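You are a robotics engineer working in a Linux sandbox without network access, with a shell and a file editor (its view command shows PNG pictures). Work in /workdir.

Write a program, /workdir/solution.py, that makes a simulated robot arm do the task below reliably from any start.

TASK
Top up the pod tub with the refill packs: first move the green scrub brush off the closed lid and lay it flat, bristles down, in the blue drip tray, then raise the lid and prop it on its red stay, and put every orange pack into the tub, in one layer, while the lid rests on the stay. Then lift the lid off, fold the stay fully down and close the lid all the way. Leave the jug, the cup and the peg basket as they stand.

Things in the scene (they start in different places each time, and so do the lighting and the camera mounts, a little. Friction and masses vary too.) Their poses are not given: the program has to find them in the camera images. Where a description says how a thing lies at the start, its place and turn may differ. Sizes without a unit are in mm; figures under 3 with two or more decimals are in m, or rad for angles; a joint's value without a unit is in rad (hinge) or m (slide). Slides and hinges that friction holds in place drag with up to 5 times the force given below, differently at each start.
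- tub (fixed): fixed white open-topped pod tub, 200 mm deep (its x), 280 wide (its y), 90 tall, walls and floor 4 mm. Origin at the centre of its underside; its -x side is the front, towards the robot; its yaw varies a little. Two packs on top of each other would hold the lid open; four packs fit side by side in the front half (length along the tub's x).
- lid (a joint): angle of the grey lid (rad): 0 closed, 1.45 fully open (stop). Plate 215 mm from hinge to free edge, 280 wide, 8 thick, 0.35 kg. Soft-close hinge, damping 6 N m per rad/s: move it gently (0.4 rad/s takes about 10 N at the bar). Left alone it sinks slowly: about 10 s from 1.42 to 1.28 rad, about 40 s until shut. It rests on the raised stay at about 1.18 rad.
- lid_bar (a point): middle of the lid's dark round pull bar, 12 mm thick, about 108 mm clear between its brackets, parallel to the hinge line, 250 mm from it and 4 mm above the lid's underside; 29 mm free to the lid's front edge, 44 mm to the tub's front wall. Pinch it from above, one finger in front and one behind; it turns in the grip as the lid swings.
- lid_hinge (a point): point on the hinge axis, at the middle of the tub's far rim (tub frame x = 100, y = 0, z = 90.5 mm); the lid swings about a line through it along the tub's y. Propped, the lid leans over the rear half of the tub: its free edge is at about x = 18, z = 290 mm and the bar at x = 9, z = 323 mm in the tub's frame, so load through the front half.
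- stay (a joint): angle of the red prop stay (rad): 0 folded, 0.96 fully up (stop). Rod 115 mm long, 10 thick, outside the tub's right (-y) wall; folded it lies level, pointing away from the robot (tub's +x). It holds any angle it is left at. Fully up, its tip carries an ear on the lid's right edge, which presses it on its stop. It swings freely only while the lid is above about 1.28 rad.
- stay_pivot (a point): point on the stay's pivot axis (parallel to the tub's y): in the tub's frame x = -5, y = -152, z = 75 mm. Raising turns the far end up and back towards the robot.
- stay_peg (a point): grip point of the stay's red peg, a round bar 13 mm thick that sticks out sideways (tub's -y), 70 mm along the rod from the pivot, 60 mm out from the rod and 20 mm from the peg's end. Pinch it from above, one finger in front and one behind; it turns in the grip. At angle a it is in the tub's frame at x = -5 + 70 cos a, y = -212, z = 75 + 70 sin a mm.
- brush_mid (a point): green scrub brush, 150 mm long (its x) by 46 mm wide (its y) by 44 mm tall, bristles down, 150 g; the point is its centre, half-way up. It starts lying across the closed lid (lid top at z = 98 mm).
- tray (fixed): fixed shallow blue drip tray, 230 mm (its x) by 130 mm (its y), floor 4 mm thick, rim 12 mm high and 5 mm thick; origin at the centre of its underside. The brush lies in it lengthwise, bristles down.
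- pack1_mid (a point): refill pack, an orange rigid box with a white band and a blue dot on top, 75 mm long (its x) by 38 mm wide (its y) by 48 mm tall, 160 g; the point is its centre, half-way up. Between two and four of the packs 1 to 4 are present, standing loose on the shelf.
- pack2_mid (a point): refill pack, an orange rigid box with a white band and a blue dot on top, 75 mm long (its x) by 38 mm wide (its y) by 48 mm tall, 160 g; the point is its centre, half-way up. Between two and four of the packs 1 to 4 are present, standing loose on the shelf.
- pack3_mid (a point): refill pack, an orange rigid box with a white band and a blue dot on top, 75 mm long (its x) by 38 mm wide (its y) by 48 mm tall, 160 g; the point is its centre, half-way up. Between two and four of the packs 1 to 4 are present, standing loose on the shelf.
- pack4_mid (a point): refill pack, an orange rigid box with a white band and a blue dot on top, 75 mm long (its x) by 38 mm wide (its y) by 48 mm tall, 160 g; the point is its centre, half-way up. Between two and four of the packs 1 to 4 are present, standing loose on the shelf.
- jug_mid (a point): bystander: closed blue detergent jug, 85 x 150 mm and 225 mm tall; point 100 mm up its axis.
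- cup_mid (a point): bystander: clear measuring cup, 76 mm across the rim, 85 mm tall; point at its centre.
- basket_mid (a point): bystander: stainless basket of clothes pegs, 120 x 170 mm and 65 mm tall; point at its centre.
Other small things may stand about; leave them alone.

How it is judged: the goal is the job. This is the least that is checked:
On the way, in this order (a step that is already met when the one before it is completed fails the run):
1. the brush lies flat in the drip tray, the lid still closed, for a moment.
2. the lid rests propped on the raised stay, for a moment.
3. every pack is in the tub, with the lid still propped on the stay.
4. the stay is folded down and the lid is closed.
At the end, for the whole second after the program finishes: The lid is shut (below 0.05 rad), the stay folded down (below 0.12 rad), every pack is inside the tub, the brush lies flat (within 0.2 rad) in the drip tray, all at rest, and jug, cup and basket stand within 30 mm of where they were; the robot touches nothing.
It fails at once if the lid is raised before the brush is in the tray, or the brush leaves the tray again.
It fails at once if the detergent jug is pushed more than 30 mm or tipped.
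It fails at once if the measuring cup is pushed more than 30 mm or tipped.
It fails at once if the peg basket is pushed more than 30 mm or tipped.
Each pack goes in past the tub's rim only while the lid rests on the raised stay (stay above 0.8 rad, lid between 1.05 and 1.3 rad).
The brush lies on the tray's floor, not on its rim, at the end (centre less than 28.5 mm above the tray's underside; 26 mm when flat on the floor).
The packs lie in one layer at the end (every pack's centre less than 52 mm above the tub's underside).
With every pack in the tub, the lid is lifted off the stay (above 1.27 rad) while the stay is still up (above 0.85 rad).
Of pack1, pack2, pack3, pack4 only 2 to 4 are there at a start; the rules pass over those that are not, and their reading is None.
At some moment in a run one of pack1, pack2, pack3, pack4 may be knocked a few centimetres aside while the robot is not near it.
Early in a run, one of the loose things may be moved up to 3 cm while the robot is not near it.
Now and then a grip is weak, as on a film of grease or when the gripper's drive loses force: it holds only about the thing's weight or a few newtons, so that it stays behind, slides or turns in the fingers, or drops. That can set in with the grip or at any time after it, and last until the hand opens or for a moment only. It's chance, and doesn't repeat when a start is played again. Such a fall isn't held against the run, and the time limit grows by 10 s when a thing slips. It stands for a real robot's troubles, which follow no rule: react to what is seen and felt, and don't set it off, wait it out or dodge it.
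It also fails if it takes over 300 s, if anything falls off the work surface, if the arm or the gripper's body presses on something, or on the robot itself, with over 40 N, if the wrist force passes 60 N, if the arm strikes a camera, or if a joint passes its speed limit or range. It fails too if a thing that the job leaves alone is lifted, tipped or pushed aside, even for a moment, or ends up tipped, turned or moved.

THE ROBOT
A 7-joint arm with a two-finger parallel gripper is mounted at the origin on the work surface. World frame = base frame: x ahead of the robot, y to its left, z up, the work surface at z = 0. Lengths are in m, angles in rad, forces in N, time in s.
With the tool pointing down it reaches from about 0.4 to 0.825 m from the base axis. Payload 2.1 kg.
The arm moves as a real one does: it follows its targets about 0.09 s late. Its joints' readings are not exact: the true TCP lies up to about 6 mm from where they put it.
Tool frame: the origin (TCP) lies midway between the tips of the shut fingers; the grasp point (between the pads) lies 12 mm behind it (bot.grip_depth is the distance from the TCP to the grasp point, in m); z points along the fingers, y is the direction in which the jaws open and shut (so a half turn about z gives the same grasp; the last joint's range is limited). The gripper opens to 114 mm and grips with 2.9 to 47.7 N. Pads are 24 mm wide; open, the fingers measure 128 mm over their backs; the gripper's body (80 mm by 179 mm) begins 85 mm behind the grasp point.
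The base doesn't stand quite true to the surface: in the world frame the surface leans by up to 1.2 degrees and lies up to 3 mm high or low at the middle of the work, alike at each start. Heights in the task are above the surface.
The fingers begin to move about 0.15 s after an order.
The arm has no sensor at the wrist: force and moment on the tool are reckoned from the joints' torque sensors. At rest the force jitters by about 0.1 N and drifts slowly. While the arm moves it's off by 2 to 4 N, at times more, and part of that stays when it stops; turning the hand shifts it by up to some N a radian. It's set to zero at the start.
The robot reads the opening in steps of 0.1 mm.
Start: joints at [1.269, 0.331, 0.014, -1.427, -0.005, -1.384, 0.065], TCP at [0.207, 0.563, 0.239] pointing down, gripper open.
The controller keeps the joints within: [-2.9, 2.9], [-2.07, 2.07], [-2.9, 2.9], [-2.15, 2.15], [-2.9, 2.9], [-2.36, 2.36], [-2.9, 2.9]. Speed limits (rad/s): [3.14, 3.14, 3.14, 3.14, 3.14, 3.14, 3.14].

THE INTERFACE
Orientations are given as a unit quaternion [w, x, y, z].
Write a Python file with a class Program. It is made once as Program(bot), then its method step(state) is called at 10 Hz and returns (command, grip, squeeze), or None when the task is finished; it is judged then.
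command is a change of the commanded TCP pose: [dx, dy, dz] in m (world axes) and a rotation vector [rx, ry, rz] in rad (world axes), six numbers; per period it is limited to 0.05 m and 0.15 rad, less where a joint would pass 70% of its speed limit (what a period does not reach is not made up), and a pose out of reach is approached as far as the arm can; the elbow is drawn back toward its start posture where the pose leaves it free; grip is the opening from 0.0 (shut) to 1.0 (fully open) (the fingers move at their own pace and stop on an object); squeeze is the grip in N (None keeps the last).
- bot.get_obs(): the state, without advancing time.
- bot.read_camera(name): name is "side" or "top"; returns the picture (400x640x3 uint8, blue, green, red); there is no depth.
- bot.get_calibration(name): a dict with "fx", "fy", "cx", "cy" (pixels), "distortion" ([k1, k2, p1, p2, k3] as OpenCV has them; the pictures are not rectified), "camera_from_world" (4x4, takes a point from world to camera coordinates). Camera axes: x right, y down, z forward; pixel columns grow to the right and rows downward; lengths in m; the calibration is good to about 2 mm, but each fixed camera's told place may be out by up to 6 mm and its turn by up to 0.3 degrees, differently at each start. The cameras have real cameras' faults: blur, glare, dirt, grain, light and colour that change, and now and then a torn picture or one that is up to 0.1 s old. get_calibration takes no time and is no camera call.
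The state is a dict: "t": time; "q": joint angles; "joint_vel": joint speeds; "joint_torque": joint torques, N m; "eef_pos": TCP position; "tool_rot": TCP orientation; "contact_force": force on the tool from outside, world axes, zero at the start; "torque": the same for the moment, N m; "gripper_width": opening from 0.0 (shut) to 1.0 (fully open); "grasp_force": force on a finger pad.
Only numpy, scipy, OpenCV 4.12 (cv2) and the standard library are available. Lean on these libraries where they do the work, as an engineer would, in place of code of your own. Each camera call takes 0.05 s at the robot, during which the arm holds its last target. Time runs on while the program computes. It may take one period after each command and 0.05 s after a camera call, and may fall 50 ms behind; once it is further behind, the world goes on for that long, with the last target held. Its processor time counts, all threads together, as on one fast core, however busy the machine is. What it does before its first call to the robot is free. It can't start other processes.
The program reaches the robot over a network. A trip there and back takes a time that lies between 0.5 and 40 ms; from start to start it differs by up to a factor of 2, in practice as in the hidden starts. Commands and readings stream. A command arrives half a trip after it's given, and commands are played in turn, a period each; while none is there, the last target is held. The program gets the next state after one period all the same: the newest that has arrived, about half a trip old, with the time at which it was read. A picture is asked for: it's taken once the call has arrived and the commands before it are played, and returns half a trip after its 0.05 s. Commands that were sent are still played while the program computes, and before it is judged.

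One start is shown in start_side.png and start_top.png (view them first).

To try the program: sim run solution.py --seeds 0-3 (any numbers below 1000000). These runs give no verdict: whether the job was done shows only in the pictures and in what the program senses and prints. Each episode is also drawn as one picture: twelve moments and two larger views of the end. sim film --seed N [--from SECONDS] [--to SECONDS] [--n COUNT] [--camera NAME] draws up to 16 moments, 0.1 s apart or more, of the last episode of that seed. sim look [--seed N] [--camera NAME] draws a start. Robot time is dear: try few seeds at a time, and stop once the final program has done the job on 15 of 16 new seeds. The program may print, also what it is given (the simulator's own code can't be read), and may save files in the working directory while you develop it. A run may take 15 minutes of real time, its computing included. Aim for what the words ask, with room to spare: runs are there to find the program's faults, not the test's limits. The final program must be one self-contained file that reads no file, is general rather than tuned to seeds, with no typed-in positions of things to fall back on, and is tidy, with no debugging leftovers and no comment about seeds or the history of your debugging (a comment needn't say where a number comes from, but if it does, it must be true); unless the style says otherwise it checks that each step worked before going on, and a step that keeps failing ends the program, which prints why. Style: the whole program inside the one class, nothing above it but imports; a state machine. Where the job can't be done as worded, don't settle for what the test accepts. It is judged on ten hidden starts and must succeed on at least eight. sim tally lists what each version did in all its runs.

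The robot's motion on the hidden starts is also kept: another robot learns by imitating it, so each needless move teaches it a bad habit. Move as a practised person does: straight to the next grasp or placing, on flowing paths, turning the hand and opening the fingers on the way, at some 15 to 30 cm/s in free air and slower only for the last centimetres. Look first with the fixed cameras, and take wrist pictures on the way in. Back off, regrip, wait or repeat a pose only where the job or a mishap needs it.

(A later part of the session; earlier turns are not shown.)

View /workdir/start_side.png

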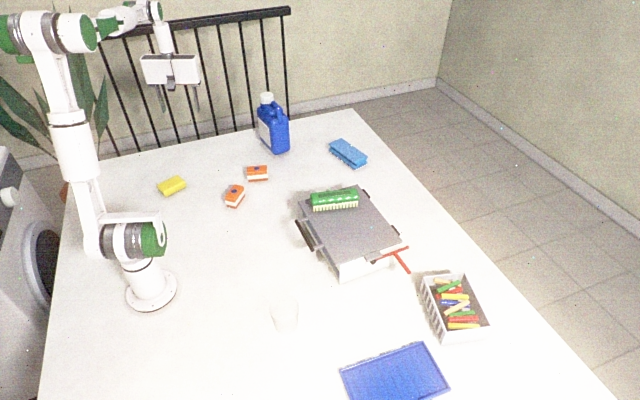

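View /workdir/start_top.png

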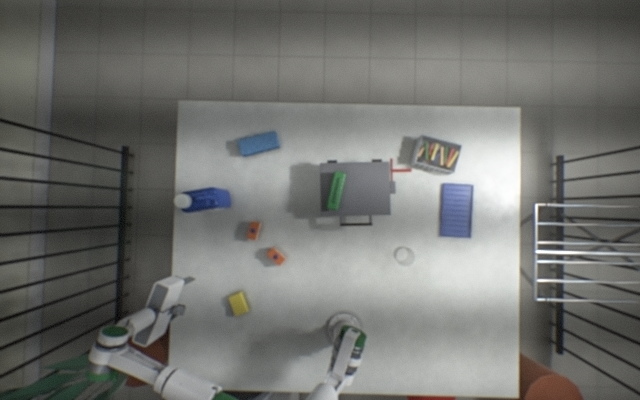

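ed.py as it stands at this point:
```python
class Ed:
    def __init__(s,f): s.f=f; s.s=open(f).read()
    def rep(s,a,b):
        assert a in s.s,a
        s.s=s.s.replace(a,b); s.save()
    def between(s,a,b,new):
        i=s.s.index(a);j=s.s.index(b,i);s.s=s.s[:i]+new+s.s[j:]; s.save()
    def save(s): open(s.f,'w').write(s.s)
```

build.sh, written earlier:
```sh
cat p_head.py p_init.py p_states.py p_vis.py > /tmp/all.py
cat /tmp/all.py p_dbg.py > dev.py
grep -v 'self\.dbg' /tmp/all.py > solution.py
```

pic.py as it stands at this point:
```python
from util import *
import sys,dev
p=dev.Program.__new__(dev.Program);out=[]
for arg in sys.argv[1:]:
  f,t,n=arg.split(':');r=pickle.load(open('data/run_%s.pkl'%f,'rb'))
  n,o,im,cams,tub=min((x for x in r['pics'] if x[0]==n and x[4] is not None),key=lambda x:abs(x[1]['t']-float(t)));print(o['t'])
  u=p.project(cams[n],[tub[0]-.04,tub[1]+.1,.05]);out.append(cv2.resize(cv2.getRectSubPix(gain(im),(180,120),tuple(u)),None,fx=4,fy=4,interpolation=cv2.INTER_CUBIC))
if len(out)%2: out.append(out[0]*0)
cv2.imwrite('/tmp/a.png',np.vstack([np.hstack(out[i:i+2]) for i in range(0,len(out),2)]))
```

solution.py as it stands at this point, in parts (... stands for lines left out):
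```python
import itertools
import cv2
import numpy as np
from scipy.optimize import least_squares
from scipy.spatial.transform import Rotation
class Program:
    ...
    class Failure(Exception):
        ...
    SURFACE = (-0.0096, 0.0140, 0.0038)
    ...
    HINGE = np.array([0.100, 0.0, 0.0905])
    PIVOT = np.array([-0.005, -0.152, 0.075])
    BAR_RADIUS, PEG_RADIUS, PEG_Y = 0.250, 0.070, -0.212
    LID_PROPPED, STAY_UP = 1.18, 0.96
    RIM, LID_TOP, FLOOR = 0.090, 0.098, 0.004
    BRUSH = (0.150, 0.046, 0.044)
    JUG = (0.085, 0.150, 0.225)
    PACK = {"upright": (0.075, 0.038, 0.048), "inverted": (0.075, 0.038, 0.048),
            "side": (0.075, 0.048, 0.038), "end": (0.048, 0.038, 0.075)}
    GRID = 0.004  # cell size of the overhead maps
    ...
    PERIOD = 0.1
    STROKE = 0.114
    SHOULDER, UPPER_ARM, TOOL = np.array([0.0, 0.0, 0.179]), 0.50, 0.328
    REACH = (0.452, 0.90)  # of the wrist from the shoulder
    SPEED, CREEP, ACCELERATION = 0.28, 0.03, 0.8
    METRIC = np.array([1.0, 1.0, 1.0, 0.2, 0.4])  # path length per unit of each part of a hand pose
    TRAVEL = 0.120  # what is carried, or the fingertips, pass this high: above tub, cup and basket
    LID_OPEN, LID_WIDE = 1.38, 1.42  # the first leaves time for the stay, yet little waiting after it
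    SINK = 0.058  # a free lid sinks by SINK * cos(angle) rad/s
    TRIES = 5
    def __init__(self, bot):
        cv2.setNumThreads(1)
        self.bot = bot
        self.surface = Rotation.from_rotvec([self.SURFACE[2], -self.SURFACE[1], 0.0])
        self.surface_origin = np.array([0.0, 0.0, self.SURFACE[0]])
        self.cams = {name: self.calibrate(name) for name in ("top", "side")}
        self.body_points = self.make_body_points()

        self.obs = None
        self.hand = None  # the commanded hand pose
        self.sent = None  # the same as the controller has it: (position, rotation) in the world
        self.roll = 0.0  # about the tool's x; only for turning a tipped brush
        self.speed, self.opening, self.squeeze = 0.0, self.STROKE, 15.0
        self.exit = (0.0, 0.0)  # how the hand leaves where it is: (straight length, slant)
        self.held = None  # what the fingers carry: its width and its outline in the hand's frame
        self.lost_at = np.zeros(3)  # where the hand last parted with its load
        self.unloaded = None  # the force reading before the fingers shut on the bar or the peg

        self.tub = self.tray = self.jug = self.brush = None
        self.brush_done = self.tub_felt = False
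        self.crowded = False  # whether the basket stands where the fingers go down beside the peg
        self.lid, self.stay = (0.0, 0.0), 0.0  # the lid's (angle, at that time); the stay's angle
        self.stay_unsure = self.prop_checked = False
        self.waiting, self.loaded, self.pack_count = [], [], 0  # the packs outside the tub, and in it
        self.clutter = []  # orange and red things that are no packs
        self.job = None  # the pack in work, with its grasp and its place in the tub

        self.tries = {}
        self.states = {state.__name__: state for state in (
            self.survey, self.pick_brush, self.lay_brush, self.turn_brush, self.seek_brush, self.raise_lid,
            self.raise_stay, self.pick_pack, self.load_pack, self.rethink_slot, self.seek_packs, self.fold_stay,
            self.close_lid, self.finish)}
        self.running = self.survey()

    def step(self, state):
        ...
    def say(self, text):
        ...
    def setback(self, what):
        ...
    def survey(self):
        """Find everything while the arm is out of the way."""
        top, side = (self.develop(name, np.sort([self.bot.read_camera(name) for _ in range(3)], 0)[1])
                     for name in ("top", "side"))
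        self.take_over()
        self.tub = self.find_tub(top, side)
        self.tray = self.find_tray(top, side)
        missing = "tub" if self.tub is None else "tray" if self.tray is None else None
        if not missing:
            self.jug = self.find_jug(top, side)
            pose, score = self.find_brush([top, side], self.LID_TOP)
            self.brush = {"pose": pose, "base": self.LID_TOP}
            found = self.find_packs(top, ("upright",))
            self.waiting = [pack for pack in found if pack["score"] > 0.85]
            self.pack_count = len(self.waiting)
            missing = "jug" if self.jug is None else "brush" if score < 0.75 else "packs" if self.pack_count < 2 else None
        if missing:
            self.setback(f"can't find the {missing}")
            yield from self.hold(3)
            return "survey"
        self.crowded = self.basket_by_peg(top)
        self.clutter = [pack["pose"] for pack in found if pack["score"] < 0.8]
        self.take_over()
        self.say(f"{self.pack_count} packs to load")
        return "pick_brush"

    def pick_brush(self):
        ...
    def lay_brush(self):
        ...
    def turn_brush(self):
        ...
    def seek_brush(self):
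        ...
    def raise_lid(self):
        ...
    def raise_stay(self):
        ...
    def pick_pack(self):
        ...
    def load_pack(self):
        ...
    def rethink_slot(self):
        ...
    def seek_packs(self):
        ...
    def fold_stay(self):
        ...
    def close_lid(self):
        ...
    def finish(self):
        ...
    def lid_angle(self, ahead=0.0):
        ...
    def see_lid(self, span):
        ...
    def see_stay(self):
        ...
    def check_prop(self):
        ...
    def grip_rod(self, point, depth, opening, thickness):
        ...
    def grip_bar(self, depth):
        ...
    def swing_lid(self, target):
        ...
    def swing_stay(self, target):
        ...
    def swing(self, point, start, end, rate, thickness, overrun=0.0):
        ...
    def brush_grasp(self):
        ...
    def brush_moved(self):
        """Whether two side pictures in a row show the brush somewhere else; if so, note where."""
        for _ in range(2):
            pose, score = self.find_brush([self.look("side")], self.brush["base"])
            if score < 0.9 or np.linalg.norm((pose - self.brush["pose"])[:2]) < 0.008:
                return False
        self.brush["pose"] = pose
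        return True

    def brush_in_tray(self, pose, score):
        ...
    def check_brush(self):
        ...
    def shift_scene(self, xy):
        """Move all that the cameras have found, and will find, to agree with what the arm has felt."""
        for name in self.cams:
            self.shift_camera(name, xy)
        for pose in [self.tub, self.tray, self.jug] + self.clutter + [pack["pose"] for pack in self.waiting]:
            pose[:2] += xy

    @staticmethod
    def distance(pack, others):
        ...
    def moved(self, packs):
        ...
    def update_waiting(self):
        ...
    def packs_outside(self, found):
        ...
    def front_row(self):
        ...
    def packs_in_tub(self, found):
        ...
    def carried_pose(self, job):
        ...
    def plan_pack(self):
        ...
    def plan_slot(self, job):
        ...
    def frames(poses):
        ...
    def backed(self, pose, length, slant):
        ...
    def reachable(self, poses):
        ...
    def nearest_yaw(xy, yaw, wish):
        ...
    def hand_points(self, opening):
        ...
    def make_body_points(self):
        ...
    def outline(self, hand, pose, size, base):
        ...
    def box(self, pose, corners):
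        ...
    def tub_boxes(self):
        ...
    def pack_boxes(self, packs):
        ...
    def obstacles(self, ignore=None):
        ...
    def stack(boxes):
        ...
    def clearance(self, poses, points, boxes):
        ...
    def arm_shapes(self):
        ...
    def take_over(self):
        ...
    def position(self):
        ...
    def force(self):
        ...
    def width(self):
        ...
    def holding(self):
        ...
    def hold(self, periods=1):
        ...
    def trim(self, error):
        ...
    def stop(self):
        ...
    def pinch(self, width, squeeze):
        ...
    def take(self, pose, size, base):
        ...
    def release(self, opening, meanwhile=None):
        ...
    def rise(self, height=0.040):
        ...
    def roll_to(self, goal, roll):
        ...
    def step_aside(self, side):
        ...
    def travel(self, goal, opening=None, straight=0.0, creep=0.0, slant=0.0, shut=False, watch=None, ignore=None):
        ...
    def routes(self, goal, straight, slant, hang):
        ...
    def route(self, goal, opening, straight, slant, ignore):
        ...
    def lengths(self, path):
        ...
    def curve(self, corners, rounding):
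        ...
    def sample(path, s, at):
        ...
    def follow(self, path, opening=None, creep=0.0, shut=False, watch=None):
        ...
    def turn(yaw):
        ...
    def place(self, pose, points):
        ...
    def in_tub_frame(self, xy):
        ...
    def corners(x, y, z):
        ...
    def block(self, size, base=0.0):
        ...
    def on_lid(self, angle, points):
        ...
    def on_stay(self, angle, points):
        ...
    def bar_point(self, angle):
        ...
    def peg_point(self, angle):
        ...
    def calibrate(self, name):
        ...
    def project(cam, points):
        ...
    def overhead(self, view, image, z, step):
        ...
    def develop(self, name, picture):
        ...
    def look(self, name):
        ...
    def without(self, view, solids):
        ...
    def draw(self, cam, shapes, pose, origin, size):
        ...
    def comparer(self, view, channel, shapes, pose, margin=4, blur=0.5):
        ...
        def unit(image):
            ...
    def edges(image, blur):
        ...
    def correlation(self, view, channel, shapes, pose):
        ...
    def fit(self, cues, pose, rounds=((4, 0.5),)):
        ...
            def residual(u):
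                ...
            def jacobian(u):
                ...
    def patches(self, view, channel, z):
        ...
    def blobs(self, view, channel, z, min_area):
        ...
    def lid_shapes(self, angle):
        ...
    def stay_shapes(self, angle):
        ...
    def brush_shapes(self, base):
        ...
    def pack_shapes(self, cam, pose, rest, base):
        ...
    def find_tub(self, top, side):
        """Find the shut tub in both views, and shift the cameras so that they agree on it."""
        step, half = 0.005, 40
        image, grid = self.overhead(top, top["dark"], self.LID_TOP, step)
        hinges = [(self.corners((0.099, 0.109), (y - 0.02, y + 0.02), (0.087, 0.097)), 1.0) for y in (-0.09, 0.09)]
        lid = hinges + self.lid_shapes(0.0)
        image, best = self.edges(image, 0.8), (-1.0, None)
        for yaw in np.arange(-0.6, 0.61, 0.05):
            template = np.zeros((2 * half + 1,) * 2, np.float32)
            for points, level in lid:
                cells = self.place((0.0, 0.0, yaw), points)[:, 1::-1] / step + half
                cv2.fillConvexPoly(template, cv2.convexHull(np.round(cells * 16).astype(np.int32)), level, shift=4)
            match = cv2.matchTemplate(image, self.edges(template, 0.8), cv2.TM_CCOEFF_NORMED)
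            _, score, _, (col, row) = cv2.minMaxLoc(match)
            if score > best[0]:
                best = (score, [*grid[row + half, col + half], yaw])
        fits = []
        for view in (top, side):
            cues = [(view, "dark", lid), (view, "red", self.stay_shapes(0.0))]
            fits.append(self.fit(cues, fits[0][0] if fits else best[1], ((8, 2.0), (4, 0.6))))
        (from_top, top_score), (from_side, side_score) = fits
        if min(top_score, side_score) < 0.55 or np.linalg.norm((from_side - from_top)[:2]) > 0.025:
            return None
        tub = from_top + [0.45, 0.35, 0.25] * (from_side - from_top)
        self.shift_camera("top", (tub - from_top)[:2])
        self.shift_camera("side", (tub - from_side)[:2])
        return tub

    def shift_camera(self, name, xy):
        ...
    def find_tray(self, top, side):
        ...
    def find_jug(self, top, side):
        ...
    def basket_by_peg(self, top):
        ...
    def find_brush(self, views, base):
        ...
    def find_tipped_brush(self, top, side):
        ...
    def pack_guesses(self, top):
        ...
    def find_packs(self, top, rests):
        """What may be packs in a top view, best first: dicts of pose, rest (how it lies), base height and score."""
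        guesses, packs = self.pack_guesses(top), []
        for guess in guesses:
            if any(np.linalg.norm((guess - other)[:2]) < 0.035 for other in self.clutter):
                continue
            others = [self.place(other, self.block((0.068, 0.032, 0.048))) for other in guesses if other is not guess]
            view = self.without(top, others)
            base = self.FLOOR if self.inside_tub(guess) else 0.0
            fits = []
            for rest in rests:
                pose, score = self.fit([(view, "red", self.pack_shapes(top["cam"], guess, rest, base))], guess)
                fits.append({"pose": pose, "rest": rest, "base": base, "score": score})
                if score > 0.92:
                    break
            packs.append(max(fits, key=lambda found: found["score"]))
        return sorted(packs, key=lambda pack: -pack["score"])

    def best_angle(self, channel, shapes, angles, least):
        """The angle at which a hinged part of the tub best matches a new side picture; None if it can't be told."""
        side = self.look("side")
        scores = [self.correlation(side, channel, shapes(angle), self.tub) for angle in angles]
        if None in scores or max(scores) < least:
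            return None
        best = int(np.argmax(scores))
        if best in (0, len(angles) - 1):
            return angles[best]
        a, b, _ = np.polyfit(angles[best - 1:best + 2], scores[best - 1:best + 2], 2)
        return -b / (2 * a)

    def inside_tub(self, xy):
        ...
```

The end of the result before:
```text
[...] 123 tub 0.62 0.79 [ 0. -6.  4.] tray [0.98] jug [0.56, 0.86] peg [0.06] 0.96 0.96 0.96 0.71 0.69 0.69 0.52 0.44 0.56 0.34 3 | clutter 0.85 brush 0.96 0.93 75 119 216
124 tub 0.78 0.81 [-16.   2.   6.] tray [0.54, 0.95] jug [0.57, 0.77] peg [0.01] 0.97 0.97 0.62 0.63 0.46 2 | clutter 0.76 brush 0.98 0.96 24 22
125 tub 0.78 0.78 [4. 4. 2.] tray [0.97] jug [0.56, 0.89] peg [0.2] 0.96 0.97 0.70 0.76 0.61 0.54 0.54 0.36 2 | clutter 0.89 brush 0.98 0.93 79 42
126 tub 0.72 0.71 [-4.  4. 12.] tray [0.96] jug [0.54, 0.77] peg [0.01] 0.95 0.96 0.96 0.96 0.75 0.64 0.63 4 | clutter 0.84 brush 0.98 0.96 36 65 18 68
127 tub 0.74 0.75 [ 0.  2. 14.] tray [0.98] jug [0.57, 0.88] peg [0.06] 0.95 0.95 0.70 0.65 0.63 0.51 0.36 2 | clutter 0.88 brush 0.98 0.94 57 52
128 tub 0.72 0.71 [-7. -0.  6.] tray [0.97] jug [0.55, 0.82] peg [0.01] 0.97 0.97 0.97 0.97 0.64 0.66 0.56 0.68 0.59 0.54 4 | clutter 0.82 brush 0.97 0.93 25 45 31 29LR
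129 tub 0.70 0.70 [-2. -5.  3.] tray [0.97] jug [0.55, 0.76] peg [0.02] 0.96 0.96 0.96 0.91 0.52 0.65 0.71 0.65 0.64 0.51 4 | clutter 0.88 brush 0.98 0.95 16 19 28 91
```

```bash
cd /workdir; python3 - <<'E'
from ed import Ed
e=Ed('p_states.py')
e.rep('''            found = self.find_packs(top, ("upright",))
            self.waiting = [pack for pack in found if pack["score"] > 0.85]
''','''            self.waiting = [pack for pack in self.find_packs(top, ("upright",)) if pack["score"] > 0.85]
''')
e.rep('''        self.clutter = [pack["pose"] for pack in found if pack["score"] < 0.8]
''','''        self.clutter = self.find_clutter(top)
''')
e.rep(" + self.clutter + ["," + [");e.rep("            pose[:2] += xy\n","            pose[:2] += xy\n        self.clutter += xy\n")
e.rep("score < 0.9 or","score < 0.87 or")
e.rep('''            missing = "jug" if self.jug is None else "brush" if score < 0.75 else "packs" if self.pack_count < 2 else None
''','''            found = {"jug": self.jug is not None, "brush": score > 0.75, "packs": 2 <= self.pack_count <= 4}
            missing = next((thing for thing in found if not found[thing]), None)
''')
e=Ed('p_vis.py')
e.rep("if any(np.linalg.norm((guess - other)[:2]) < 0.035 for other in self.clutter):","if np.any(np.linalg.norm(self.clutter - guess[:2], axis=1) < 0.018):")
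e.rep("    def best_angle(",'''    def find_clutter(self, top):
        """The orange and red spots that aren't on a pack, so that they are never taken for a fallen one."""
        mask, grid = self.patches(top, "red", 0.045)
        for pack in self.waiting:
            mask &= np.linalg.norm(grid - pack["pose"][:2], axis=2) > 0.075
        return grid[cv2.morphologyEx(mask.astype(np.uint8), cv2.MORPH_OPEN, np.ones((2, 2), np.uint8)) > 0]

    def best_angle(''')
e.rep("< 0.55 or np.linalg.norm((from_side - from_top)[:2]) > 0.025","< 0.48 or np.linalg.norm((from_side - from_top)[:2]) > 0.03")
e=Ed('p_init.py');e.rep("self.clutter = []  # orange and red things that are no packs","self.clutter = np.zeros((0, 2))  # orange and red spots that are no packs")
E
sh build.sh; awk 'length>120{print FILENAME":"FNR": "$0}' solution.py; python3 - <<'E'
exec(open('tplan.py').read().split('for i in')[0])
o=[]
for i in list(range(12))+list(range(100,130)):
    d=load(i);p=dev.Program(B(d));p.obs=d['st'];p.say=lambda t:0;p.dbg=lambda *a,v=0:0
    list(p.survey());f=p.find_packs(p.develop('top',d['img']['top'][1]),tuple(p.PACK))
    far=[round(float(k['score']),2) for k in f if p.distance(k,p.waiting)>.03]
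    c=p.clutter;o.append((i,p.pack_count,len(f),far,int(((c[:,1]>.15)&(c[:,1]<.52)&(c[:,0]>.28)&(c[:,0]<.7)).sum())))
print([x for x in o if x[1]!=x[2] or x[4]])
ims=[cv2.resize(gain(load(i)['img']['top'][0])[130:290,170:330],(200,200)) for i in range(100,130)]
for im,x in zip(ims,o[12:]): cv2.putText(im,str(x[1]),(5,190),0,.8,(0,0,0),2)
cv2.imwrite('/tmp/a.png',np.vstack([np.hstack(ims[k:k+10]) for k in(0,10,20)]))
E
```

View /tmp/a.png

```text
solution.py:195:             fits = [(*self.find_brush(order, base), base) for order in (views, views[::-1]) for base in (self.LID_TOP, 0.002)]
solution.py:439:         depth = (0.008 if self.crowded and self.stay < 0.15 else 0.016) if target else (0.005 if self.crowded else 0.009)
solution.py:558:             if not pack["hidden"] and (score < min(pack["score"] - 0.1, 0.85) or np.any(abs(shift) > [0.011, 0.0055, 0.15])):
solution.py:600:             cost = (0.12 * (abs(yaw - self.hand[3]) + abs(yaw - self.tub[2])) + 0.5 * (width > 0.06) + 0.6 * abs(lean - 0.12)
solution.py:686:         x, side, back, height = (part.ravel() for part in np.meshgrid([-1, 1], [-1, 1], [0, 1], np.linspace(0, 0.09, 7)))
solution.py:687:         fingers = np.stack([x * (0.012 + 0.05 * height), side * (opening / 2 + back * (0.007 + 0.05 * height)), height], 1)
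solution.py:903:         return np.r_[0.0, np.cumsum(np.maximum(np.linalg.norm(steps[:, :3], axis=1), np.linalg.norm(steps[:, 3:], axis=1)))]
solution.py:1105:         """Fit a pose to cues, each (view, channel, shapes), in rounds of (margin, blur). Returns (pose, correlation)."""
[]
```

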